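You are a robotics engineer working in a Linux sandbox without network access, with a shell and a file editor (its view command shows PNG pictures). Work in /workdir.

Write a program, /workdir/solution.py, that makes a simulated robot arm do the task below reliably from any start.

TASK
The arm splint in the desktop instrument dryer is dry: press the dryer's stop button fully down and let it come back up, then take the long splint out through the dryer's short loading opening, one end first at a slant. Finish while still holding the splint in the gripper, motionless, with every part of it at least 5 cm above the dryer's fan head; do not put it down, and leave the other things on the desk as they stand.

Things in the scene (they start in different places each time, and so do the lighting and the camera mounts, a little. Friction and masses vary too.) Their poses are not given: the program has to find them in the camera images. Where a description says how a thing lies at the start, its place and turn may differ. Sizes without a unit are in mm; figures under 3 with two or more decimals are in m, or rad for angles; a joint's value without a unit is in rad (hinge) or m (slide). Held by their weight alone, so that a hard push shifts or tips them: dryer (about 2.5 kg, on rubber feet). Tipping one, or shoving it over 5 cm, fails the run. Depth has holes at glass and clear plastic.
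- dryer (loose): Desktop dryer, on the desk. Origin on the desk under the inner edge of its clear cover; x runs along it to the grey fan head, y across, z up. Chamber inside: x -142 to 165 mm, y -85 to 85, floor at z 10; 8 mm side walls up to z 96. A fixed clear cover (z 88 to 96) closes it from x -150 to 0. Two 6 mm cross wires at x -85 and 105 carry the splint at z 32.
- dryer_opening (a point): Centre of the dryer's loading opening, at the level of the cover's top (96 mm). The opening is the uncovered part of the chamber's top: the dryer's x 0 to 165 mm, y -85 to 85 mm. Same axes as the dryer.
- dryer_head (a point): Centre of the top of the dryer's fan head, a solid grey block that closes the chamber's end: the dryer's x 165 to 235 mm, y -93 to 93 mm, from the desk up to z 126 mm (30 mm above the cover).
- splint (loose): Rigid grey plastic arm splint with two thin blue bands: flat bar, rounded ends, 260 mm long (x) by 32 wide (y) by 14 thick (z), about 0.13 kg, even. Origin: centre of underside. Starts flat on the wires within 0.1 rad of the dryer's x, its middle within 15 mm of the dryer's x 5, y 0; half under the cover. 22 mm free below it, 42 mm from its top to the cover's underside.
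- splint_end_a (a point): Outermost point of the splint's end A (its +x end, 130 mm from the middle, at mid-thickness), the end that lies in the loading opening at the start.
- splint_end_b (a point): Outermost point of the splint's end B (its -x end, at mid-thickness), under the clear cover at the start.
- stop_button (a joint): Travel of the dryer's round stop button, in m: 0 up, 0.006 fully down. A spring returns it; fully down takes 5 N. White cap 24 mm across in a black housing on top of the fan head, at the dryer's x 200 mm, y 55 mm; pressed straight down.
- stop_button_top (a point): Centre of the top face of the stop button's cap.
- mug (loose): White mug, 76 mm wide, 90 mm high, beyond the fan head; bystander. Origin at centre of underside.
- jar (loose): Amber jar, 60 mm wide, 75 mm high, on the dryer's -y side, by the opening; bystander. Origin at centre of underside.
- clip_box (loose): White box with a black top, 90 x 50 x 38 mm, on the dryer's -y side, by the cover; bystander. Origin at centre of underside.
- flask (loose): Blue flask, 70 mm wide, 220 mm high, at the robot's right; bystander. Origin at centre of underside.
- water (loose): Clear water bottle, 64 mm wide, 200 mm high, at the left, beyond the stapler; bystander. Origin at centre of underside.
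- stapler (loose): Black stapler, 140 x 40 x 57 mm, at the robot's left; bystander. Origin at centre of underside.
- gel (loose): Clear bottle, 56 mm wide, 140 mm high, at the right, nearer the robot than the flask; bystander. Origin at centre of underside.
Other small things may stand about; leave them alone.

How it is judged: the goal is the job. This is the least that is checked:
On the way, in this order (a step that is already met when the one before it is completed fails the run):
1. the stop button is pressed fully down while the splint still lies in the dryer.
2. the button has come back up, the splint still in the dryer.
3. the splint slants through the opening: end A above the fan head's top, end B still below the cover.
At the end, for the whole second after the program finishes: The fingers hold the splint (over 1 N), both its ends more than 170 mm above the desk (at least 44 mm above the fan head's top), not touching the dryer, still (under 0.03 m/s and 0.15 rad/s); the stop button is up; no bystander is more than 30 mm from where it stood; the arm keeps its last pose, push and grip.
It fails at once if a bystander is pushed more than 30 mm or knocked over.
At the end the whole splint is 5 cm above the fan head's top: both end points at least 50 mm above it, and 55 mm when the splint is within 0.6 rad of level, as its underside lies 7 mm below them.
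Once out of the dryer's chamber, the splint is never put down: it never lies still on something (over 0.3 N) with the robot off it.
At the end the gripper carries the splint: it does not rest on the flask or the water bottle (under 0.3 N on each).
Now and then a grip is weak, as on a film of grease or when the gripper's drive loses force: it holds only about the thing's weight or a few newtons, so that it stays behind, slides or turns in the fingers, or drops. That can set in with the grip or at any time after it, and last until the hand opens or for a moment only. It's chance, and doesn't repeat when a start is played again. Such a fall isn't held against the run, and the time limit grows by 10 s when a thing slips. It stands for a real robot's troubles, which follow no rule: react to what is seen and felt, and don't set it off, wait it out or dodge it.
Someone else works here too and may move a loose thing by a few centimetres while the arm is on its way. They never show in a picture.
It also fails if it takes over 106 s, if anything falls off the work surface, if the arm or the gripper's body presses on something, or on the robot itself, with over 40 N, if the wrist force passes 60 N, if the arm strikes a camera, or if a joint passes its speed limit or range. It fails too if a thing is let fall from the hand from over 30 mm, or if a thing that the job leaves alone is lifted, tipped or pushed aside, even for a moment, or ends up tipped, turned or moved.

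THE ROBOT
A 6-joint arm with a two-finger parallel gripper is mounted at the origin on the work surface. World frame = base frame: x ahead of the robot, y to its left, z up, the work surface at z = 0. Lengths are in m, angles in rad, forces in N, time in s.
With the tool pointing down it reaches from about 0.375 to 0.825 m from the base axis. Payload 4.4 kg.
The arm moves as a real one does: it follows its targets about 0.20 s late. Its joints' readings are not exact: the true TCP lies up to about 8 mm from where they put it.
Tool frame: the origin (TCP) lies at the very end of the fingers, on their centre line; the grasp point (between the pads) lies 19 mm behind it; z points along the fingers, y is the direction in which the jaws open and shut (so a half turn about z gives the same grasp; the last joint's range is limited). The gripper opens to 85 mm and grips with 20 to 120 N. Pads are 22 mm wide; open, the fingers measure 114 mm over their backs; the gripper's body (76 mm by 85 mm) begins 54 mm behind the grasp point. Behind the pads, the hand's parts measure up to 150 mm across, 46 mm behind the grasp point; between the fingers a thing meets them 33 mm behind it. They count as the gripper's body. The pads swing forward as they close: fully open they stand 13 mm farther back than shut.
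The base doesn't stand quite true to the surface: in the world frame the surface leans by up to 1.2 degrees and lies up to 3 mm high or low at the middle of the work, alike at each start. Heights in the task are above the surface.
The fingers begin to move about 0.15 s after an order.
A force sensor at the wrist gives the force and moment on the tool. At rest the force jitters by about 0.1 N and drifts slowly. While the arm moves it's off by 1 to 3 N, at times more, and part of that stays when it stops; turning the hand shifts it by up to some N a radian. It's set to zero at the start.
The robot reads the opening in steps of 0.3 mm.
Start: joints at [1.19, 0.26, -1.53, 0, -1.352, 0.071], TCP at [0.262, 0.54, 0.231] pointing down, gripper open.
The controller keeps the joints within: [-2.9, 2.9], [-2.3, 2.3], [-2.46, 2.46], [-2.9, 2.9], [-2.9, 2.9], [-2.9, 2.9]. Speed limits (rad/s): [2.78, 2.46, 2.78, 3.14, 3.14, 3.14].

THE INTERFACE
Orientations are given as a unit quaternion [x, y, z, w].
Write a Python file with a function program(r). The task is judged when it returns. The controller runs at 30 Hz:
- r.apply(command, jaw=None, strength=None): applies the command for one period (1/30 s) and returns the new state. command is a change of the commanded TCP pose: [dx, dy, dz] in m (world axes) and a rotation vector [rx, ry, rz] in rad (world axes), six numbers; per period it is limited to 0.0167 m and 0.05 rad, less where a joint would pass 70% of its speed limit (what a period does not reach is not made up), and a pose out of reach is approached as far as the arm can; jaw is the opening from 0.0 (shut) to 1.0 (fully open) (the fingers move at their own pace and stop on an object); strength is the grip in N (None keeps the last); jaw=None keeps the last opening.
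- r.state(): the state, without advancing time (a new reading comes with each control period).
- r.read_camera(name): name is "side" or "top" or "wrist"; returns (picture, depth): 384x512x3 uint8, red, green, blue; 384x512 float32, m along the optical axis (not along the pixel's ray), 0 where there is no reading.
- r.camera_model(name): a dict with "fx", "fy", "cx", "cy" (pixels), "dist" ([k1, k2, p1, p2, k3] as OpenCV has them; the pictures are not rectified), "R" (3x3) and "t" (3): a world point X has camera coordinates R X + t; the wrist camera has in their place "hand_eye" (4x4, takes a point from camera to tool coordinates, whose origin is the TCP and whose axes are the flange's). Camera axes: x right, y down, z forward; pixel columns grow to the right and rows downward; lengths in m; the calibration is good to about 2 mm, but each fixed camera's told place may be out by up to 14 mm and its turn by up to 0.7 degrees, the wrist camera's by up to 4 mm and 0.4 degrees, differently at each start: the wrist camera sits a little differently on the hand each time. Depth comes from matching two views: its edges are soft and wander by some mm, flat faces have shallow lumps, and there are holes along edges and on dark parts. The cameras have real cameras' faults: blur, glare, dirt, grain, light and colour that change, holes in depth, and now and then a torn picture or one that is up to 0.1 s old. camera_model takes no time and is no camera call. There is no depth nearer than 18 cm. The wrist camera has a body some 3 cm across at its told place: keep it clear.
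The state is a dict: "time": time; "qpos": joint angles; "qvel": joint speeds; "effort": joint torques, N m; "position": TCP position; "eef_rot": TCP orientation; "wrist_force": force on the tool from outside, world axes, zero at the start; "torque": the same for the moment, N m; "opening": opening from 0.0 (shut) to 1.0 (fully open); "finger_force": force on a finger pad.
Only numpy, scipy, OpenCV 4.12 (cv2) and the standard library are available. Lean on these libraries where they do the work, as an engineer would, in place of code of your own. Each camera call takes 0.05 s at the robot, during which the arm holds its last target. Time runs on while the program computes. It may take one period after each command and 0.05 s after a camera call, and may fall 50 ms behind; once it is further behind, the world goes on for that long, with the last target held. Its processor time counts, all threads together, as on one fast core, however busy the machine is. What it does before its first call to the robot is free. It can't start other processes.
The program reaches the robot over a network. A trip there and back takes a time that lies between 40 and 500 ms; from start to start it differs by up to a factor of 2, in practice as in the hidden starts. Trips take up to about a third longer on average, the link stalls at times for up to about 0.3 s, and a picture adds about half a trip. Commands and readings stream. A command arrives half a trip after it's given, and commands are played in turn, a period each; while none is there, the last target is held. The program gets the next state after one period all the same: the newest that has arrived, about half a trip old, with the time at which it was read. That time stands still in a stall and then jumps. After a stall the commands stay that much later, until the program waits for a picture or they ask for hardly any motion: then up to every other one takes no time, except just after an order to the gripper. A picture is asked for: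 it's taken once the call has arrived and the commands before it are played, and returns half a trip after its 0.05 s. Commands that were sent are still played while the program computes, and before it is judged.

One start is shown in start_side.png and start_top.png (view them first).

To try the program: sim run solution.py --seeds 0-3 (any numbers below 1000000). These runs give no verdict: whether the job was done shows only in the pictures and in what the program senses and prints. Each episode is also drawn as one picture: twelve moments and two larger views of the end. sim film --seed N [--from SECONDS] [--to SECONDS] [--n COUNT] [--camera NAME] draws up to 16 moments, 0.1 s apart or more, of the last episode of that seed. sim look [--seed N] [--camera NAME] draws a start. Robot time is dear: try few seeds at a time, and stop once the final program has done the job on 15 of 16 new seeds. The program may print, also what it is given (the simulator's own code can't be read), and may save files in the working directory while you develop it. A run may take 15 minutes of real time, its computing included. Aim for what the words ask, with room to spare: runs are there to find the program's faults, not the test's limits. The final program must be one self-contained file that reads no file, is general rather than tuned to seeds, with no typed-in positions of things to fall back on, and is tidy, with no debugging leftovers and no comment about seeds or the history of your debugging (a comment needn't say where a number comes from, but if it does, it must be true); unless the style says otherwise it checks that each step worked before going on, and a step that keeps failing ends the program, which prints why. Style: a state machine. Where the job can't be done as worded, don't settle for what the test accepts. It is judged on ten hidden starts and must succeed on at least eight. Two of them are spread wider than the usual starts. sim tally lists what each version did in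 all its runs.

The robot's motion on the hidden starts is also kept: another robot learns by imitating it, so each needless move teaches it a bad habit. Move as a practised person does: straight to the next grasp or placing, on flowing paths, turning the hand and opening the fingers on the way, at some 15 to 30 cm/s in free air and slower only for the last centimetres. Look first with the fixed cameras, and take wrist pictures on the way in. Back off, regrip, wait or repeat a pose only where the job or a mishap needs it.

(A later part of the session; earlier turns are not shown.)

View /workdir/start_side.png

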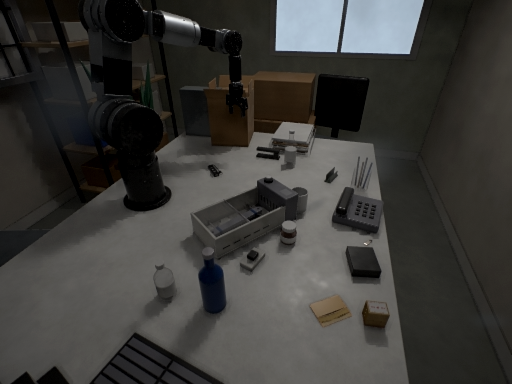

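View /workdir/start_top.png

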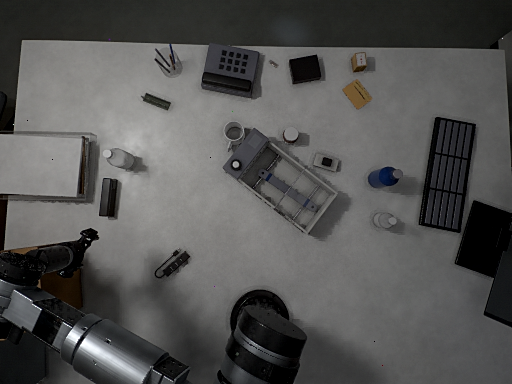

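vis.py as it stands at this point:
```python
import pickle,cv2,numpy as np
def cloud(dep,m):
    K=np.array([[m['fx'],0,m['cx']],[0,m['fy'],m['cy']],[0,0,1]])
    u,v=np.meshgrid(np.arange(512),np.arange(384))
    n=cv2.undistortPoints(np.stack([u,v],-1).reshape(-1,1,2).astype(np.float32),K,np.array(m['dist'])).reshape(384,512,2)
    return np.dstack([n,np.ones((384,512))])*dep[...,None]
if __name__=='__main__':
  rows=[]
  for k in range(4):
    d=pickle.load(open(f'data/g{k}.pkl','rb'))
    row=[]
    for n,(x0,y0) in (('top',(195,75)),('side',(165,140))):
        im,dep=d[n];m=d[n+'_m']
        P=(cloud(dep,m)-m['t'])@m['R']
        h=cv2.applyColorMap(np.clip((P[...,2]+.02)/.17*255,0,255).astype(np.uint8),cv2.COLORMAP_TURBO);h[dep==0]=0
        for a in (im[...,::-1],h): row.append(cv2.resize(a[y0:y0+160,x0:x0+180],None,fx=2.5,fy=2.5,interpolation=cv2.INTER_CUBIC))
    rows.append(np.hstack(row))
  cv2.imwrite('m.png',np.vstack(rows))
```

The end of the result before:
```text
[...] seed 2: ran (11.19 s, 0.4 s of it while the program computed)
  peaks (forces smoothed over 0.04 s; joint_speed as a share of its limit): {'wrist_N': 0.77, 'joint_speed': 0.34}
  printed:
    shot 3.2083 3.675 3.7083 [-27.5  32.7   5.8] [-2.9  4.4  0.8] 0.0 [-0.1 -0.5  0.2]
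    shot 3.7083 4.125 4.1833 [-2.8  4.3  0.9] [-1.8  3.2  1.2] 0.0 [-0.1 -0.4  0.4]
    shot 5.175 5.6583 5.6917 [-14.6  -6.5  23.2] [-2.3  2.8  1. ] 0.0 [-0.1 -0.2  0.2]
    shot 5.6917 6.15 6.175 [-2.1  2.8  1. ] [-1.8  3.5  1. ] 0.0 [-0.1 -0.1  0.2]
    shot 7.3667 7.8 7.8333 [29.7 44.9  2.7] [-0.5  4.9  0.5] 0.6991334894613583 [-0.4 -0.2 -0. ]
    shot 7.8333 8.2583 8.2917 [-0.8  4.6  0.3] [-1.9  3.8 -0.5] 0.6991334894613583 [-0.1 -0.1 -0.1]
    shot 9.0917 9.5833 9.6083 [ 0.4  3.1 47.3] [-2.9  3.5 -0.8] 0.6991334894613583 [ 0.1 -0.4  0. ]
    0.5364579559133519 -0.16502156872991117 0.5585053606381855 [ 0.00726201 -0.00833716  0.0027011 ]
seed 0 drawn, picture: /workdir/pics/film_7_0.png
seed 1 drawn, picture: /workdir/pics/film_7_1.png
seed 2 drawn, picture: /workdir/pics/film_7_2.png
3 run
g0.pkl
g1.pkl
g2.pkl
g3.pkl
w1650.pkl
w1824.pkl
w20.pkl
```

```bash
cd /workdir; cat > v2.py <<'E'
import pickle,cv2,numpy as np,sys
from vis import cloud
from scipy.spatial.transform import Rotation as Ro
rows=[]
for f in ['w1824','w20','w1650']:
    d=pickle.load(open(f'data/{f}.pkl','rb'));m=d['wrist_m'];r1=[];r2=[]
    for k in (0,2,4,6):
        (im,dep),s,_=d['shots'][k];he=m['hand_eye']
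        P=Ro.from_quat(s['eef_rot']).apply((cloud(dep,m)@he[:3,:3].T+he[:3,3]).reshape(-1,3)).reshape(384,512,3)+s['position']
        h=cv2.applyColorMap(np.clip((P[...,2]+.01)/.16*255,0,255).astype(np.uint8),cv2.COLORMAP_TURBO);h[dep==0]=0
        r1.append(im[...,::-1]);r2.append(h)
    rows+=[np.hstack(r1),np.hstack(r2)]
cv2.imwrite('m.png',np.vstack(rows[:4]));cv2.imwrite('m2.png',np.vstack(rows[4:]))
E
python3 v2.py
```

View /workdir/m.png

View /workdir/pics/film_7_0.png

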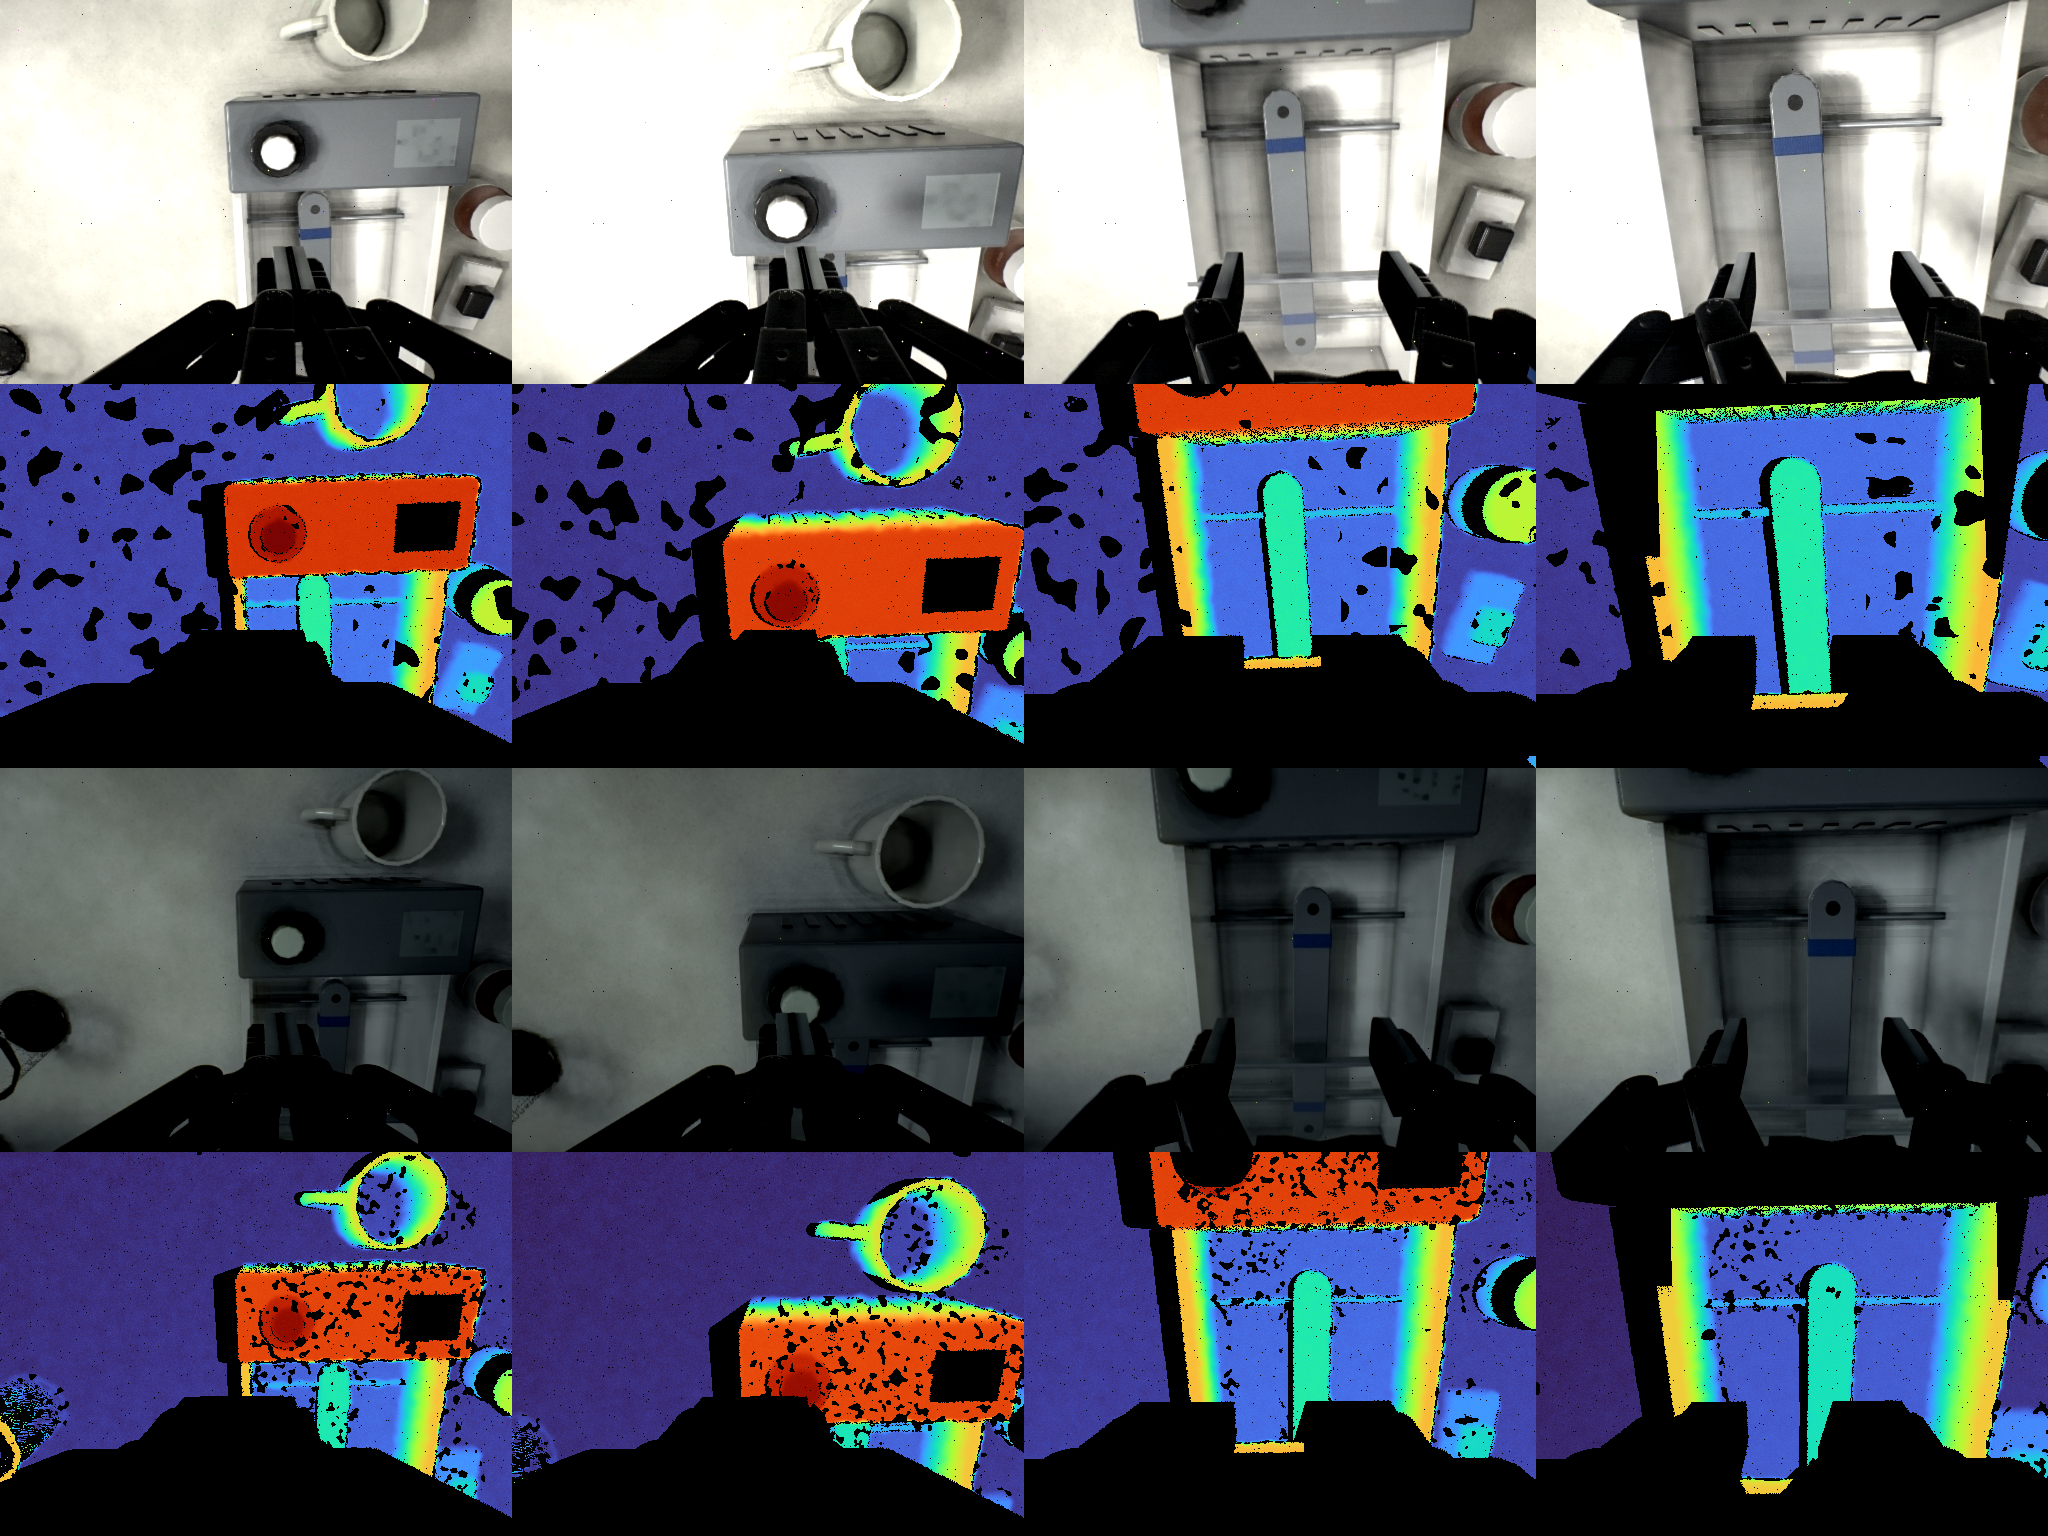

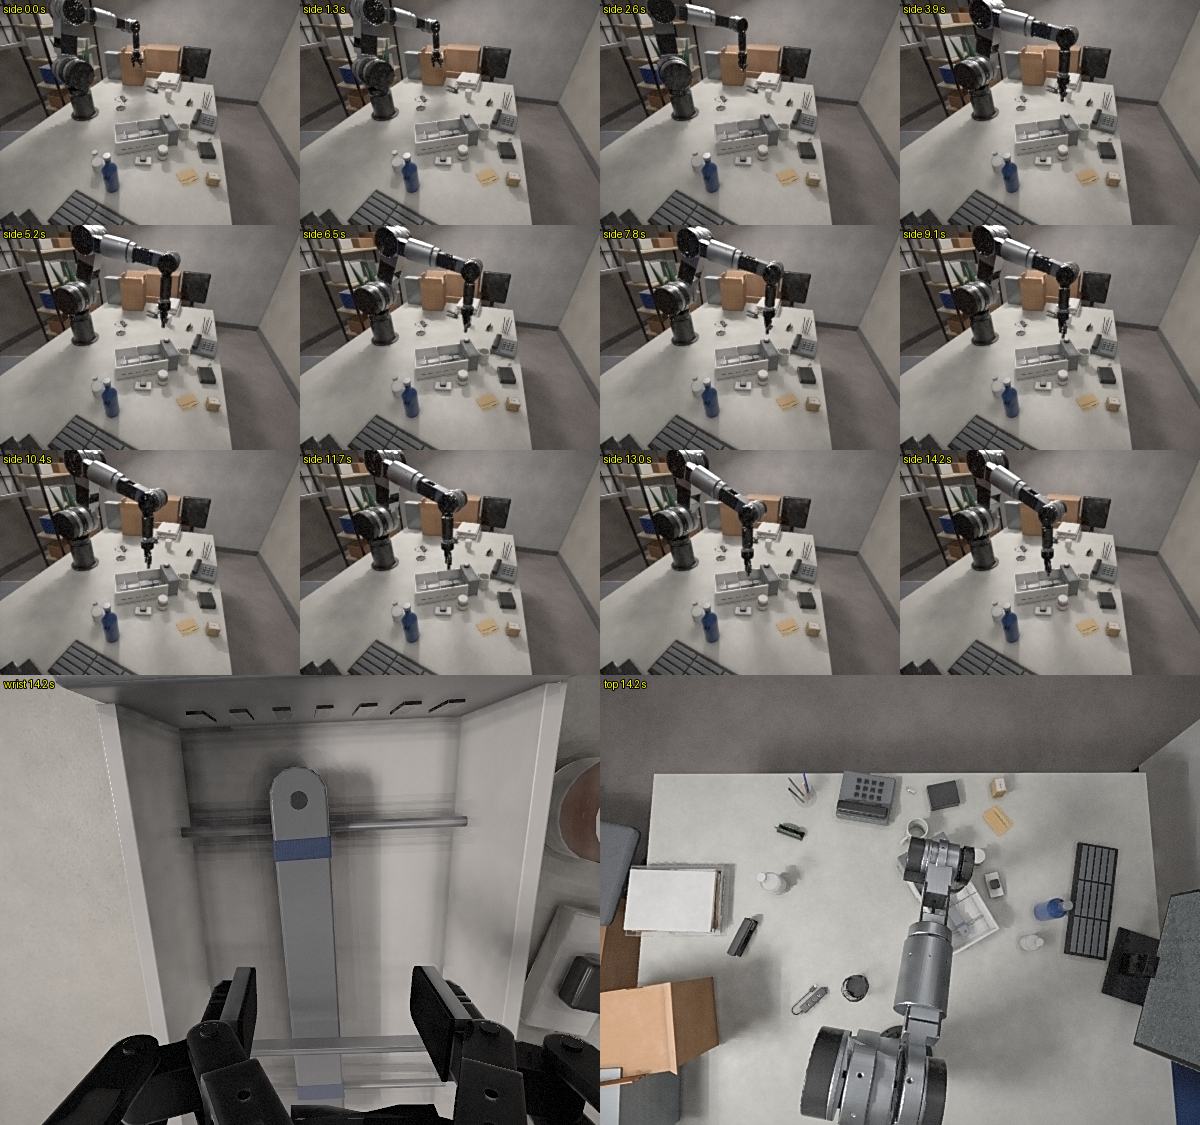

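```bash
cd /workdir; cat > v3.py <<'E'
import pickle,cv2,numpy as np,sys,time
from vis import cloud
from scipy.spatial.transform import Rotation as Ro
from scipy.optimize import least_squares
B=np.array([[165,235,-93,93,0,126],[-150,165,85,93,0,96],[-150,165,-93,-85,0,96],[-150,-142,-93,93,0,96],[-150,165,-93,93,0,10],[-2000,2000,-2000,2000,-500,0]])*1e-3
C=(B[:,::2]+B[:,1::2])/2;H=(B[:,1::2]-B[:,::2])/2
def sdf(P):
    q=abs(P[:,None]-C)-H
    return (np.linalg.norm(np.maximum(q,0),axis=2)+np.minimum(q.max(2),0)).min(1)
def loc(P,v): return (Ro.from_euler('ZYX',v[3:]).inv()).apply(P-v[:3])
rows=[];tips=[]
for f in ['w1824','w20','w1650']:
    d=pickle.load(open(f'data/{f}.pkl','rb'));m=d['wrist_m'];r1=[];he=m['hand_eye']
    print(f,np.round(d['coarse'],4),he[:3,3].round(4))
    for k in range(7):
        (im,dep),s,_=d['shots'][k]
        P=Ro.from_quat(s['eef_rot']).apply((cloud(dep,m)@he[:3,:3].T+he[:3,3]).reshape(-1,3))+s['position']
        ok=dep.ravel()>0;P=P[ok];col=im.reshape(-1,3)[ok]
        v=np.array([*d['coarse'][:2],0,d['coarse'][2],0,0]);Q=P[::37]
        for sc in(.008,.002): v=least_squares(lambda v:sdf(loc(Q,v)),v,loss='cauchy',f_scale=sc,x_scale=[1,1,1,8,8,8],max_nfev=15).x
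        L=loc(P,v)*1e3;rb=np.hypot(L[:,0]-200,L[:,1]-55)
        med=lambda i:round(float(np.median(L[i,2])),1) if i.sum()>10 else None
        sp=(L[:,2]>40)&(L[:,2]<52)&(abs(L[:,1])<50)&(L[:,0]>10)&(L[:,0]<155)
        cap=(rb<20)&(col.min(1)>.7*np.percentile(col[rb<20].min(1),90)) if (rb<20).sum()>30 else rb<0
        tr=(L[:,2]>80)&(abs(L[:,1])<60)&(L[:,0]<30)
        print(k,(v*1e3).round(1),'cap',med(rb<9),'hous',med((rb>14)&(rb<17)),'head',med((rb>25)&(rb<28)&(L[:,2]>110)),'spl',med(sp),'floor',med((L[:,2]<18)&(abs(L[:,1])<70)&(L[:,0]<160)&(L[:,0]>0)),'capxy',L[cap,:2].mean(0).round(1) if cap.any() else 0,'trim',med(tr),np.percentile(L[tr,0],[3,97]).round(1) if tr.any() else 0, 'A',np.percentile(L[sp,0],99.7).round(1) if sp.any() else 0)
        if k in(0,4):
            Ki=np.linalg.inv(he);g=float(s['opening'])
            pts=np.array([[.011,0,0],[-.011,0,0],[.011,.007,0],[.011,-.007,0],[.011,0,-.0375]]) if k==0 else np.array([[.011,g*.0425,-.005],[.011,-g*.0425,-.005],[-.011,g*.0425,-.005],[-.011,-g*.0425,-.005]])
            uv=cv2.projectPoints(pts@Ki[:3,:3].T+Ki[:3,3],np.zeros(3),np.zeros(3),np.array([[m['fx'],0,m['cx']],[0,m['fy'],m['cy']],[0,0,1]]),m['dist'])[0][:,0]
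            a=cv2.resize((255*(im[220:330,170:400,::-1]/255.)**.6).astype(np.uint8),None,fx=4,fy=4,interpolation=cv2.INTER_CUBIC)
            for u in uv: cv2.circle(a,(int((u[0]-169.5)*4),int((u[1]-219.5)*4)),3,(0,0,255),-1)
            r1.append(a)
    rows.append(np.hstack(r1))
cv2.imwrite('m.png',np.vstack(rows))
E
python3 v3.py
```

View /workdir/m.png

```text
w1824 [ 0.53   -0.1825  0.4887] [ 0.0753 -0.0112 -0.1424]
0 [ 532.5 -181.3    2.8  525.5    1.3   -5.7] cap 148.3 hous 138.5 head 126.4 spl 46.2 floor 10.2 capxy [199.8  56.1] trim None 0 A 140.9
1 [ 529.6 -179.     2.7  527.1    1.8   -5.5] cap 148.4 hous 138.5 head 126.3 spl 46.1 floor 10.1 capxy [199.6  56.1] trim None 0 A 140.1
2 [ 5.314e+02 -1.784e+02 -4.000e-01  5.307e+02  1.400e+00 -5.000e+00] cap 148.1 hous 138.3 head 126.4 spl 45.8 floor 10.2 capxy [200.5  55.5] trim None 0 A 125.9
3 [ 529.7 -180.2    2.9  532.6    2.8   -5.8] cap 148.3 hous 138.4 head 126.4 spl 45.8 floor 10.1 capxy [200.6  55. ] trim None 0 A 125.7
4 [ 524.4 -183.4    1.1  534.1    3.5   -4. ] cap None hous None head 126.3 spl 46.1 floor 10.1 capxy [181.4  61. ] trim 95.1 [-4.2  0.6] A 138.2
5 [ 529.1 -179.9    3.6  533.     1.5   -7.2] cap None hous None head 126.3 spl 46.1 floor 10.2 capxy 0 trim 95.4 [-4.1  0.5] A 137.5
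6 [ 531.3 -180.2    0.6  532.8   -1.4  -10. ] cap None hous None head None spl 46.0 floor 10.0 capxy 0 trim 94.7 [-3.8  0.8] A 137.9
w20 [0.5544 0.0021 1.2566] [ 0.0753 -0.0112 -0.1424]
0 [ 5.563e+02 -1.330e+01 -3.000e-01  1.276e+03  9.600e+00 -4.800e+00] cap 147.4 hous 138.0 head 126.5 spl 46.0 floor 10.2 capxy [199.1  48.8] trim None 0 A 130.4
1 [ 5.5380e+02 -1.2200e+01  9.0000e-01  1.2756e+03  9.4000e+00 -4.9000e+00] cap 147.7 hous 138.2 head 126.4 spl 46.0 floor 10.3 capxy [199.4  48.3] trim None 0 A 137.0
2 [ 561.7  -13.5   -1.4 1276.4    8.6   -5.5] cap 148.3 hous 138.3 head 126.3 spl 46.0 floor 10.4 capxy [202.6  55.2] trim None 0 A 122.3
3 [ 5.5330e+02 -1.2400e+01  1.1000e+00  1.2718e+03  9.8000e+00 -4.6000e+00] cap 146.3 hous 138.2 head 126.5 spl 46.0 floor 10.2 capxy [203.4  47.4] trim None 0 A 121.9
4 [ 5.6090e+02 -2.2200e+01  6.0000e-01  1.2805e+03  9.0000e+00 -4.8000e+00] cap None hous 137.8 head 126.3 spl 46.1 floor 10.2 capxy [187.3  69.3] trim 95.0 [-4.   0.4] A 129.9
5 [ 5.5990e+02 -1.5500e+01  1.0000e+00  1.2742e+03  9.2000e+00 -5.0000e+00] cap None hous None head 126.2 spl 46.1 floor 10.2 capxy 0 trim 95.4 [-5.1  0.2] A 129.7
6 [ 562.1  -15.3   -3.2 1277.4    8.4   -8.9] cap None hous None head None spl 46.0 floor 10.1 capxy 0 trim 94.4 [-5.1  0.8] A 130.3
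w1650 [ 0.5365 -0.165   0.5585] [ 0.0753 -0.0112 -0.1424]
0 [ 529.9 -169.6    0.8  584.8    2.9  -12.7] cap 148.0 hous 138.4 head 126.2 spl 46.0 floor 10.4 capxy [200.4  55.6] trim None 0 A 137.7
1 [ 527.8 -167.9    0.9  585.2    2.7  -12.9] cap 148.1 hous 138.2 head 126.2 spl 46.0 floor 10.3 capxy [200.4  55.8] trim None 0 A 139.2
2 [ 5.306e+02 -1.669e+02  2.000e-01  5.862e+02 -7.000e-01 -1.520e+01] cap 148.1 hous 138.3 head 126.2 spl 46.0 floor 10.4 capxy [201.9  55.9] trim None 0 A 123.0
3 [ 527.9 -167.2    1.8  583.9    2.   -13.6] cap 148.2 hous 138.2 head 126.1 spl 45.9 floor 10.2 capxy [203.1  56. ] trim None 0 A 122.8
4 [ 5.247e+02 -1.714e+02  5.000e-01  5.923e+02  3.300e+00 -1.300e+01] cap None hous None head 126.2 spl 46.0 floor 10.2 capxy [181.  59.] trim 95.0 [-3.9  0.8] A 134.0
5 [ 527.6 -168.1    1.8  589.7    2.1  -14.3] cap None hous None head 126.2 spl 46.1 floor 10.2 capxy [181.   59.9] trim 95.3 [-3.9  1. ] A 134.3
6 [ 5.289e+02 -1.680e+02 -1.800e+00  5.878e+02  1.000e-01 -1.720e+01] cap None hous None head None spl 46.0 floor 10.1 capxy 0 trim 93.7 [-3.4  1.1] A 133.7
```

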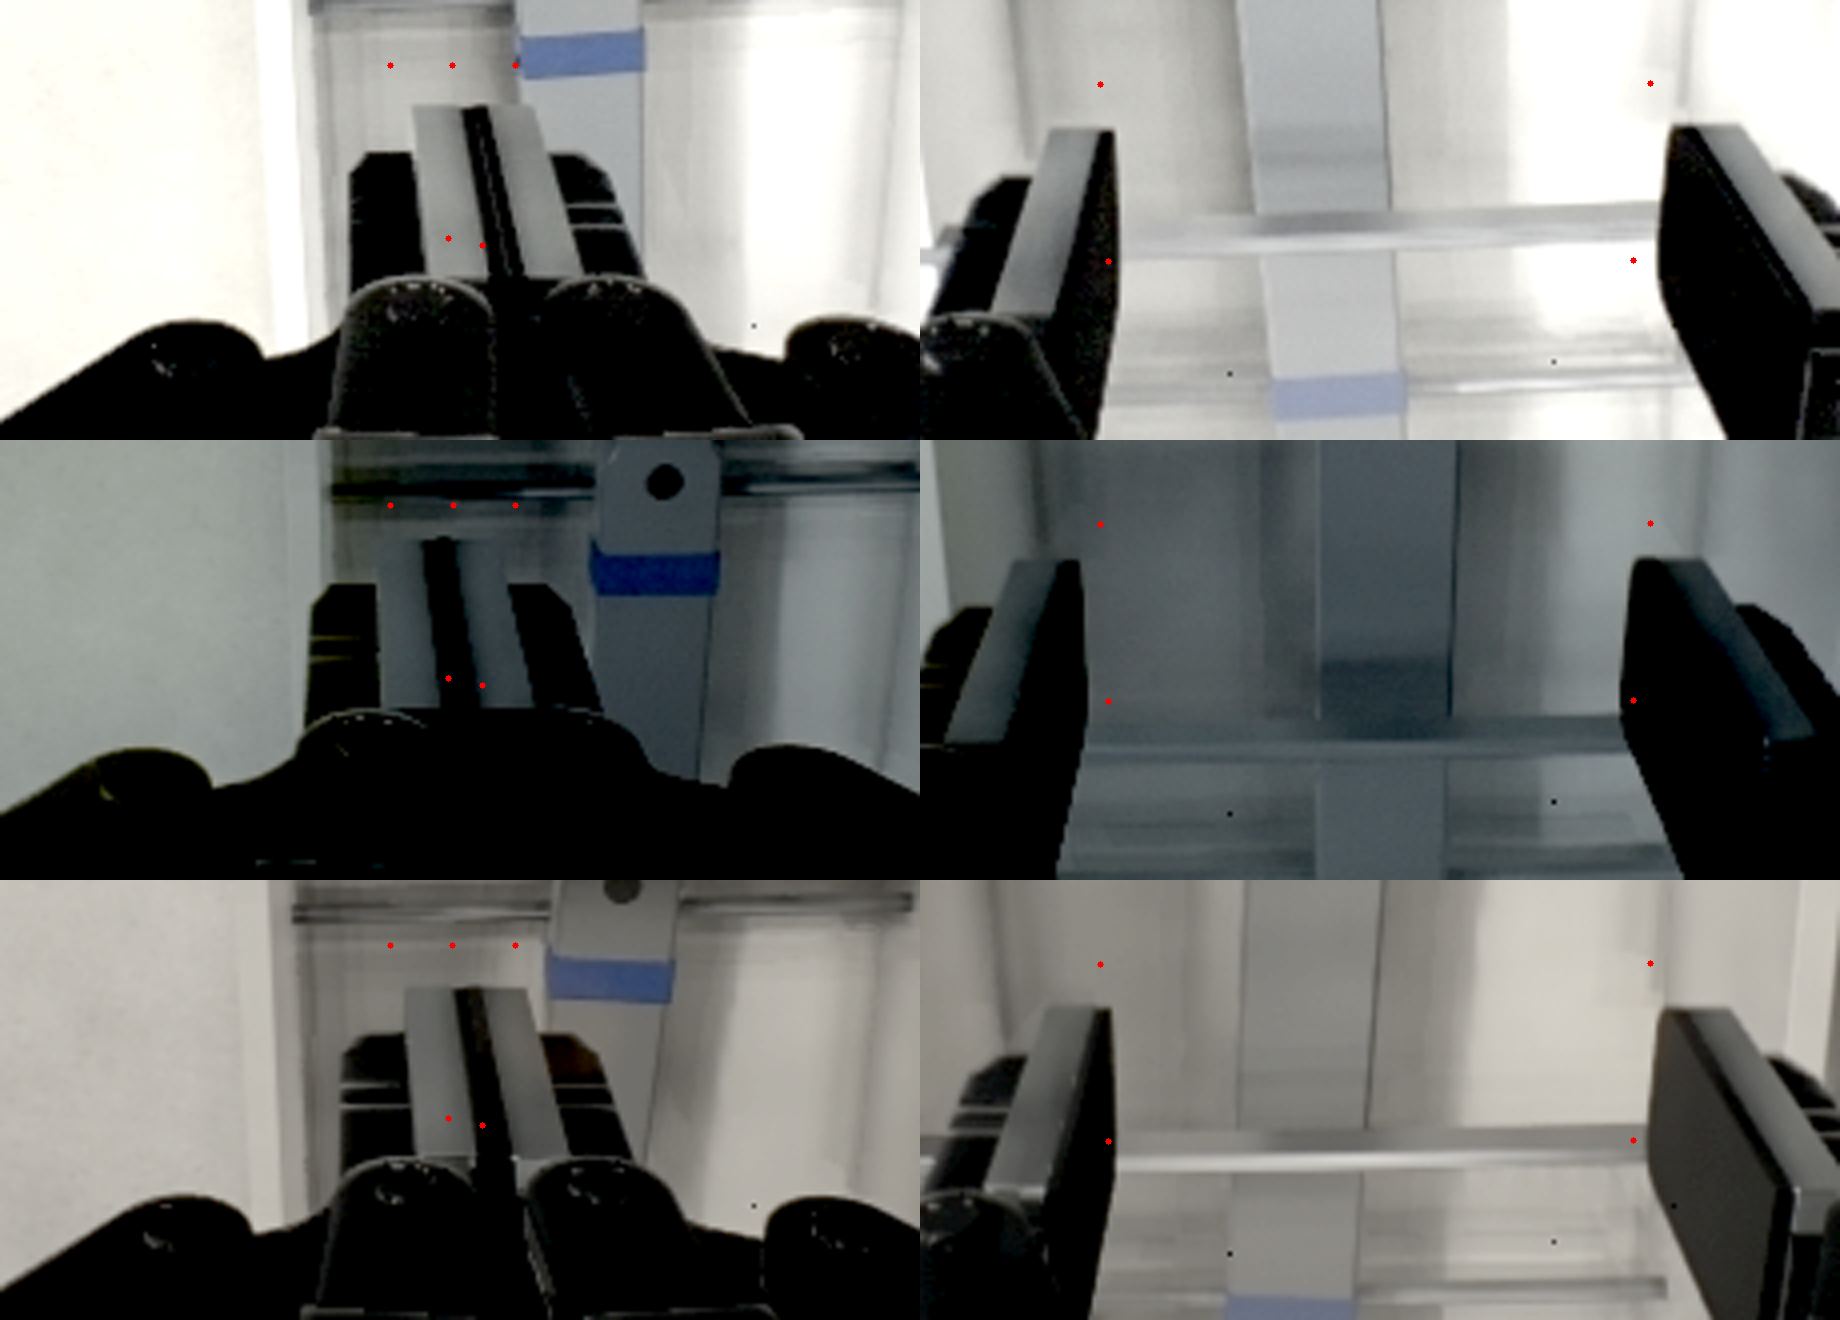

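```bash
cd /workdir; cat > p1.py <<'E'
"""Stop the instrument dryer, then draw the splint out of its opening at a slant and hold it.

A state machine (see Job). Lengths are in m. The dryer's frame is the one of the task; the
splint's frame lies at its centre, with x towards the end that leaves the dryer first.
"""
import itertools
from collections import Counter

import cv2
import numpy as np
from scipy import ndimage, sparse
from scipy.sparse.csgraph import dijkstra
from scipy.spatial.transform import Rotation

RATE = 30
MM = 1e-3

# The dryer, as boxes (x0, x1, y0, y1, z0, z1).
HEAD_X, HEAD_TOP, FLOOR, COVER_UNDER, COVER_TOP = 0.165, 0.126, 0.010, 0.088, 0.096
WIRE_X, WIRE_Z, WIRE_RADIUS = (-0.085, 0.105), 0.029, 0.003
CAP = np.array([0.200, 0.055, 0.148])
CAP_RADIUS, CAP_TRAVEL = 0.012, 0.006
SHELL = MM * np.array([
    [165, 235, -93, 93, 0, 126],        # fan head
    [-150, 165, 85, 93, 0, 96],         # walls
    [-150, 165, -93, -85, 0, 96],
    [-150, -142, -93, 93, 0, 96],
    [-142, 165, -85, 85, 0, 10],        # floor
    [-4, 0, -85, 85, 88, 96],           # opaque edge of the cover
    [102, 108, -85, 85, 26, 32],        # wire in the opening
    [-2000, 2000, -2000, 2000, -50, 0],  # desk
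])
DRYER = np.vstack([SHELL, MM * np.array([
    [-150, 0, -85, 85, 88, 96],         # clear cover
    [181, 219, 36, 74, 126, 148],       # button
])])

HALF_LENGTH, WIDTH, HALF_THICK = 0.130, 0.032, 0.007
FULL_OPENING = 0.085
GRASP_OPENING = 0.052
GRASP_DEPTH = 0.017                     # of the TCP beyond the splint's middle plane
DOWN = Rotation.from_euler("x", np.pi)  # tool pointing down, camera on the +x side


class Pose:
    """A rigid transform."""

    def __init__(self, position, rotation=Rotation.identity()):
        self.p, self.R = np.array(position, float), rotation

    def __mul__(self, other):
        return Pose(self.apply(other.p), self.R * other.R)

    def inv(self):
        return Pose(-self.R.inv().apply(self.p), self.R.inv())

    def apply(self, points):
        return np.asarray(points) @ self.R.as_matrix().T + self.p

    def raised(self, height):
        return Pose(self.p + [0, 0, height], self.R)


def attitude(yaw, tilt, roll=0.0):
    """A rotation in which a positive tilt raises the +x end."""
    return Rotation.from_euler("ZYX", [yaw, -tilt, roll])


def angles(rotation):
    """Yaw, tilt and roll: the inverse of attitude()."""
    return rotation.as_euler("ZYX") * [1, -1, 1]


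def box_distance(points, boxes):
    """Signed distance from each point to the nearest of the boxes."""
    nearest = np.full(len(points), np.inf)
    for box in boxes:
        out = np.maximum(box[::2] - points, points - box[1::2])
        distance = np.linalg.norm(np.maximum(out, 0), axis=1) + np.minimum(out.max(1), 0)
        nearest = np.minimum(nearest, distance)
    return nearest


# ---------------------------------------------------------------- seeing

class View:
    """One picture with its depth, and the pose of the camera that took it."""

    def __init__(self, picture, depth, model, pose):
        self.picture, self.depth, self.pose = picture, depth, pose
        self.K = np.array([[model["fx"], 0, model["cx"]], [0, model["fy"], model["cy"]], [0, 0, 1]])
        self.dist = np.asarray(model["dist"], float)

    def rays(self, pixels):
        flat = cv2.undistortPoints(np.float32(pixels).reshape(-1, 1, 2), self.K, self.dist)[:, 0]
        return np.c_[flat, np.ones(len(flat))]

    def cloud(self, step):
        """World points and their pixels, for every step-th row and column."""
        v, u = step * np.array(np.nonzero(self.depth[::step, ::step]))
        pixels = np.c_[u, v]
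        if not len(pixels):
            return np.zeros((0, 3)), pixels
        return self.pose.apply(self.rays(pixels) * self.depth[v, u, None]), pixels

    def project(self, points):
        local = self.pose.inv().apply(points).reshape(-1, 3)
        return cv2.projectPoints(local, np.zeros(3), np.zeros(3), self.K, self.dist)[0][:, 0]

    def blue_patches(self):
        """Outlines of the patches that are much bluer than the picture as a whole."""
        smooth = cv2.GaussianBlur(self.picture, (5, 5), 0).astype(np.float32)
        blueness = np.log((smooth[..., 2] + 12) / (smooth[..., 0] + 12))
        mask = blueness > np.median(blueness[:256:4, ::4]) + 0.38
        mask = cv2.morphologyEx(np.uint8(mask), cv2.MORPH_OPEN, np.ones((3, 3), np.uint8))
        outlines = cv2.findContours(mask, cv2.RETR_EXTERNAL, cv2.CHAIN_APPROX_SIMPLE)[0]
        return [o[:, 0] for o in outlines if cv2.contourArea(o) > 40]


def find_dryer(view):
    """Rough pose of the dryer, by matching its plan against a height map; None if not seen."""
    points, _ = view.cloud(1)
    cell, corner, shape, reach = 0.006, np.array([0.1, -0.6]), (160, 200), 37
    index = np.floor((points[:, :2] - corner) / cell).astype(int)
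    inside = np.all((index >= 0) & (index < shape), axis=1)
    points, index = points[inside], index[inside]
    if len(points) < 5000:
        return None

    terms = np.c_[points[:, :2], np.ones(len(points))]
    height = points[:, 2] - np.median(points[:, 2])
    for tolerance in (0.025, 0.012, 0.007):
        desk = np.flatnonzero(abs(height) < tolerance)[::10]
        height = points[:, 2] - terms @ np.linalg.lstsq(terms[desk], points[desk, 2], rcond=None)[0]
    top = np.full(shape, -1.0)
    np.maximum.at(top, tuple(index.T), height)
    layers = np.float32(np.dstack([(top > 0.108) & (top < 0.155), (top > 0.06) & (top <= 0.108), top == -1]))

    middle = 0.0425
    a, b = cell * (np.indices((2 * reach + 1,) * 2) - reach)
    best_score, best = 0.45, None
    for yaw in np.radians(np.arange(0, 360, 6)):
        c, s = np.cos(yaw), np.sin(yaw)
        x, y = a * c + b * s + middle, b * c - a * s
        body = (abs(y) < 0.093) & (x > -0.150) & (x < 0.235)
        hollow = (abs(y) < 0.080) & (x > -0.137)
        plan = np.float32(np.dstack([body & (x > HEAD_X), body & ~hollow & (x < HEAD_X), 0.4 * (hollow & (x < 0))]))
        _, score, _, (j, i) = cv2.minMaxLoc(cv2.matchTemplate(layers, plan, cv2.TM_CCORR) / plan.sum())
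        if score > best_score:
            xy = corner + cell * (np.array([i, j]) + reach + 0.5) - middle * np.array([c, s])
            best_score, best = score, Pose([*xy, 0], attitude(yaw, 0))
    return best


def faces_towards(eye):
    """The faces of the dryer's shell that look at the eye, as flat boxes, and their normals."""
    faces, normals = [], []
    for box, axis, side in itertools.product(SHELL, range(3), (0, 1)):
        level, sign = box[2 * axis + side], 2 * side - 1
        if sign * (eye[axis] - level) > 0:
            face = box.copy()
            face[2 * axis:2 * axis + 2] = level
            faces.append(face)
            normals.append(sign * np.eye(3)[axis])
    return np.array(faces), np.array(normals)


def align_dryer(points, eye, dryer):
    """Robust ICP of the shell onto the points; returns the pose and each point's distance."""
    for scale in MM * np.array([25, 20, 15, 12, 9, 7, 5, 4, 3, 2.5, 2, 2, 2, 2]):
        to_dryer = dryer.inv()
        local = to_dryer.apply(points)
        faces, normals = faces_towards(to_dryer.apply(eye))
        offsets = local[:, None] - np.clip(local[:, None], faces[:, ::2], faces[:, 1::2])
        face = np.einsum("ijk,ijk->ij", offsets, offsets).argmin(1)
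        offset = offsets[np.arange(len(local)), face]
        distance = np.linalg.norm(offset, axis=1)
        direction = np.where(distance[:, None] > 1e-6, offset / (distance[:, None] + 1e-12), normals[face])
        jacobian = np.c_[direction, np.cross(local, direction)]
        weighted = jacobian.T / (1 + (distance / scale) ** 2) ** 2
        damping = np.diag([0.5] * 3 + [0.02] + [0.02] * 2)
        step = np.linalg.solve(weighted @ jacobian + damping, weighted @ distance)
        dryer = dryer * Pose(step[:3], Rotation.from_rotvec(step[3:]))
    return dryer, distance


def refine_dryer(view, guess):
    """Exact pose of the dryer from a wrist view, also if it was shifted; None if nothing fits."""
    points, _ = view.cloud(4)
    local = guess.inv().apply(points)
    near = (abs(local[:, 1]) < 0.16) & (local[:, 0] > -0.2) & (local[:, 0] < 0.3) & (local[:, 2] < 0.17)
    raised, low = points[near & (local[:, 2] > 0.02)], points[near & (local[:, 2] <= 0.02)]
    if len(raised) < 300:
        return None
    points = np.vstack([raised[::1 + len(raised) // 1100], low[::1 + len(low) // 300]])
    for shift in [(0, 0), (0, 0), (0.03, 0), (-0.03, 0), (0, 0.03), (0, -0.03)]:
        dryer, distance = align_dryer(points, view.pose.p, guess * Pose([*shift, 0]))
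        x, y, z = dryer.inv().apply(points).T
        rim = (abs(y) > 0.07) | (x > 0.155)
        on_shell = rim & (abs(y) < 0.105) & (x < 0.245) & (z > 0.02) & (np.hypot(x - CAP[0], y - CAP[1]) > 0.025)
        moved = np.linalg.norm(dryer.p - guess.p) > 0.02 and shift == (0, 0)
        if on_shell.sum() > 150 and np.mean(distance[on_shell] < 0.003) > 0.8 and abs(angles(dryer.R)[1:]).max() < 0.06:
            return align_dryer(points, view.pose.p, dryer)[0] if moved else dryer
        if shift == (0, 0):
            guess = Pose([*dryer.p[:2], guess.p[2]], attitude(angles(dryer.R)[0], 0))
    return None


def find_cap(view, dryer):
    """Centre of the white cap in the dryer's frame; None if it is not where it belongs."""
    reach = 18
    offsets = MM * (np.indices((2 * reach + 1,) * 2).reshape(2, -1).T - reach)
    pixels = view.project(dryer.apply(CAP + np.c_[offsets, np.zeros(len(offsets))]))
    grey = cv2.cvtColor(view.picture, cv2.COLOR_RGB2GRAY)
    shade = ndimage.map_coordinates(grey, pixels.T[::-1], order=1)
    within = np.hypot(*offsets.T) <= reach * MM
    dark, bright = np.percentile(shade[within], [15, 85])
    white = within & (shade > dark + 0.65 * (bright - dark))
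    if not 0.6 < white.sum() * MM ** 2 / (np.pi * CAP_RADIUS ** 2) < 1.3:
        return None
    centre = offsets[white].mean(0)
    return CAP + [*centre, 0] if np.hypot(*centre) < 0.005 else None


def grow_bar(points, seed):
    """The flat strip that runs through the seed: its pose, length and width, or None."""
    member = np.linalg.norm(points - seed, axis=1) < 0.04
    for reach, thickness in ((0.05, 0.005), (0.09, 0.004), (0.27, 0.003), (0.27, 0.003)):
        if member.sum() < 40:
            return None
        centre = points[member].mean(0)
        axes = np.linalg.svd(points[member] - centre, full_matrices=False)[2]
        along, across, off = ((points - centre) @ axes.T).T
        member = (abs(along) < reach) & (abs(across) < 0.024) & (abs(off - np.median(off[member])) < thickness)
        bins = np.clip(np.round(along / 0.01).astype(int) + 30, 0, 60)
        runs = ndimage.label(ndimage.binary_closing(np.bincount(bins[member], minlength=61) > 2, np.ones(3)))[0]
        member &= (runs[bins] == runs[30]) & (runs[30] > 0)
    if member.sum() < 100:
        return None
    (u, v), size, turn = cv2.minAreaRect(np.float32(np.c_[along, across][member] / MM))
    turn = np.radians(turn + (90 if size[1] > size[0] else 0))
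    x = np.cos(turn) * axes[0] + np.sin(turn) * axes[1]
    x, z = x * np.sign(x[0]), axes[2] * np.sign(axes[2, 2])
    rotation = Rotation.from_matrix(np.c_[x, np.cross(z, x), z])
    return Pose(centre + MM * (u * axes[0] + v * axes[1]), rotation), max(size) * MM, min(size) * MM


def find_splint(view, dryer):
    """The splint's pose in the dryer's frame, the length seen and the points of other things."""
    points, pixels = view.cloud(2)
    points = dryer.inv().apply(points)
    loose = box_distance(points, DRYER) > 0.006
    points, pixels = points[loose], pixels[loose]
    in_opening = (abs(points[:, 1]) < 0.075) & (points[:, 0] > 0) & (points[:, 0] < 0.155)
    groups = [in_opening] + [np.linalg.norm(pixels - patch.mean(0), axis=1) < 20 for patch in view.blue_patches()]
    for group in groups:
        bar = grow_bar(points, np.median(points[group], axis=0)) if group.sum() > 20 else None
        if bar is None:
            continue
        strip, length, width = bar
        if 0.07 < length < 0.275 and 0.010 < width < 0.040:
            splint = strip * Pose([length / 2 - HALF_LENGTH, 0, -HALF_THICK])
            local = abs(splint.inv().apply(points))
            return splint, length, points[np.any(local > [0.145, 0.026, 0.030], axis=1)]
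    return None

E
cat > t1.py <<'E'
from p1 import *
import pickle,time
def wview(shot,m):
    (im,dep),s=shot[:2];he=m['hand_eye']
    return View(im,dep,m,Pose(s['position'],Rotation.from_quat(s['eef_rot']))*Pose(he[:3,3],Rotation.from_matrix(he[:3,:3])))
if __name__=='__main__':
 rng=np.random.default_rng(0)
 for f in ['w1824','w20','w1650']:
    d=pickle.load(open(f'data/{f}.pkl','rb'));m=d['top_m']
    t=time.process_time();D=find_dryer(View(*d['top'],m,Pose(m['t'],Rotation.from_matrix(m['R'])).inv()));print(D.p,angles(D.R),time.process_time()-t)
    for k in (0,1,3,4,5,6):
        v=wview(d['shots'][k],d['wrist_m']);t=time.process_time();E=refine_dryer(v,D);t1=time.process_time()-t
        if E is None: print(k,'none');continue
        t=time.process_time();o=find_cap(v,E) if k<4 else find_splint(v,E);t2=time.process_time()-t
        res=[]
        for i in range(12):
            a=rng.uniform(0,6.3);G=refine_dryer(v,E*Pose([.05*np.cos(a),.05*np.sin(a),0],attitude(rng.uniform(-.2,.2),0)))
            res.append(None if G is None else round(float(np.linalg.norm(G.apply([.1,0,.1])-E.apply([.1,0,.1]))*1e3),1))
        print(k,(E.p*1e3).round(1),angles(E.R).round(3),round(t1,3),round(t2,3),o if o is None else (o*1e3).round(1) if k<4 else ((o[0].p*1e3).round(1),angles(o[0].R).round(3),round(o[1],3),len(v.blue_patches())),res)
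E
OMP_NUM_THREADS=1 OPENBLAS_NUM_THREADS=1 python3 t1.py
```

```text
[ 0.53419392 -0.18025     0.        ] [ 0.52359878 -0.          0.        ] 0.192269908
0 [ 531.5 -181.8    2.9] [ 0.527 -0.001 -0.006] 0.012 0.002 [200.9  55.8 148. ] [0.3, 0.2, 0.1, 3.3, 0.2, None, None, 0.3, 0.2, 0.3, 0.2, 0.7]
1 [ 528.5 -180.1    3.1] [ 0.53  -0.003 -0.005] 0.011 0.001 [201.   56.1 148. ] [0.1, 0.2, 0.2, 0.2, 0.2, 4.1, 0.4, 0.1, 3.0, 1.7, 0.3, 0.2]
3 [ 529.4 -180.3    3.3] [ 0.531 -0.004 -0.005] 0.01 0.001 [200.7  56.  148. ] [0.2, 0.1, 0.1, 0.2, 0.3, 0.3, 0.3, 0.1, 0.3, 0.2, 0.3, 0.3]
4 [ 524.1 -183.5    1.3] [ 0.535 -0.005 -0.002] 0.01 0.025 (array([ 8.9, 10.4, 38.9]), array([0.035, 0.001, 0.006]), 0.161, 2) [0.1, 0.0, 3.9, 0.1, 4.0, 0.0, 0.1, 4.0, 1.4, 3.9, 3.8, 0.0]
5 [ 528.9 -179.9    3.8] [ 0.533 -0.003 -0.006] 0.01 0.026 (array([ 7.9, 10.2, 39. ]), array([0.036, 0.001, 0.005]), 0.159, 2) [0.2, 3.9, 0.1, 0.1, 0.1, 0.1, 0.1, None, 3.7, 3.7, 0.1, 3.7]
6 [ 531.3 -180.    10.5] [ 0.533  0.002 -0.008] 0.033 0.022 (array([ 8.5, 10.2, 29. ]), array([ 0.034, -0.   ,  0.006]), 0.167, 1) [0.2, 63.2, 2.5, 0.1, 0.2, 0.1, 0.1, 2.8, 0.1, 63.2, 0.1, 0.1]
[ 0.55186678 -0.0014199   0.        ] [ 1.25663706 -0.          0.        ] 0.2005511740000001
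0 [ 5.635e+02 -1.640e+01 -4.000e-01] [ 1.278 -0.008 -0.005] 0.011 0.001 [200.4  56.  148. ] [0.2, 0.1, 0.1, 0.2, 0.1, 0.2, 0.2, 0.3, 0.1, 0.0, 0.3, 35.0]
1 [561.1 -15.1   0.9] [ 1.278 -0.009 -0.005] 0.011 0.001 [200.2  55.7 148. ] [0.2, 0.1, 0.1, 0.2, 0.1, 0.2, 0.1, 0.2, 0.0, 0.1, 0.1, 0.1]
3 [560.9 -14.9   0.9] [ 1.274 -0.009 -0.005] 0.012 0.001 None [0.1, 0.3, 0.1, 0.3, 0.1, 0.1, 0.1, 0.2, 0.1, 0.0, 0.1, 0.1]
4 [560.8 -22.5   1. ] [ 1.281 -0.01  -0.005] 0.017 0.025 (array([ 0.7, -2.1, 38.9]), array([-0.012,  0.   ,  0.005]), 0.152, 2) [3.6, 3.8, 0.1, 0.2, 3.4, 0.1, 3.5, 3.2, 0.2, 0.1, 0.2, 0.1]
5 [560.  -15.9   1.2] [ 1.276 -0.01  -0.005] 0.009 0.024 (array([ 0.1, -1.8, 38.9]), array([-0.012,  0.001, -0.   ]), 0.151, 3) [0.0, 0.1, 0.1, 0.0, 0.0, 1.4, 0.0, 0.0, 0.1, 3.8, 0.1, 3.6]
6 [562.  -15.1   6.6] [ 1.278 -0.005 -0.007] 0.01 0.021 (array([ 0.8, -1.9, 29.1]), array([-0.01 , -0.002, -0.005]), 0.15, 1) [0.1, 0.1, 0.2, 0.1, 2.8, 0.1, 0.1, 61.8, 0.1, 0.1, 0.1, 2.8]
[ 0.54019392 -0.16825     0.        ] [ 0.52359878 -0.          0.        ] 0.19798162199999947
0 [ 529.5 -169.4    0.7] [ 0.581 -0.003 -0.012] 0.012 0.001 [200.6  56.1 148. ] [0.7, 0.2, 0.1, 0.1, 0.0, 0.2, 0.1, 0.1, 0.1, 0.0, 0.1, 0.2]
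1 [ 527.3 -168.3    1.3] [ 0.587 -0.004 -0.012] 0.011 0.001 [201.1  55.5 148. ] [0.3, 0.1, 0.2, 0.2, 0.2, 0.3, 0.3, 0.2, 0.2, 0.2, 0.2, 0.3]
3 [ 527.9 -167.5    1.8] [ 0.584 -0.002 -0.013] 0.01 0.001 [201.9  56.4 148. ] [0.2, 0.3, 0.2, 0.2, 0.1, 0.2, 0.3, 0.2, 0.2, 0.1, 0.3, 0.2]
4 [ 520.3 -174.    10.9] [ 0.592 -0.06  -0.011] 0.018 0.025 (array([ 8.4,  6.4, 29.3]), array([-0.079,  0.056,  0.012]), 0.159, 3) [0.4, 0.6, 0.9, 0.2, 1.6, 3.2, 4.5, 0.6, 4.2, 0.6, 2.8, 0.3]
5 [ 523.3 -170.4   11.9] [ 0.587 -0.058 -0.013] 0.019 0.025 (array([ 7.3,  6.2, 29.5]), array([-0.072,  0.056,  0.012]), 0.158, 3) [0.4, 0.6, 0.8, 0.6, 0.1, 0.5, 0.3, 0.6, 4.2, 0.8, 4.3, 4.3]
6 [ 528.9 -167.9    8.1] [ 0.588  0.002 -0.016] 0.035 0.022 (array([ 4.7,  5.9, 29.2]), array([-0.074, -0.002,  0.002]), 0.164, 1) [2.1, None, None, 3.6, 0.1, 0.1, None, 0.1, 0.1, 0.1, 0.2, 0.0]
```

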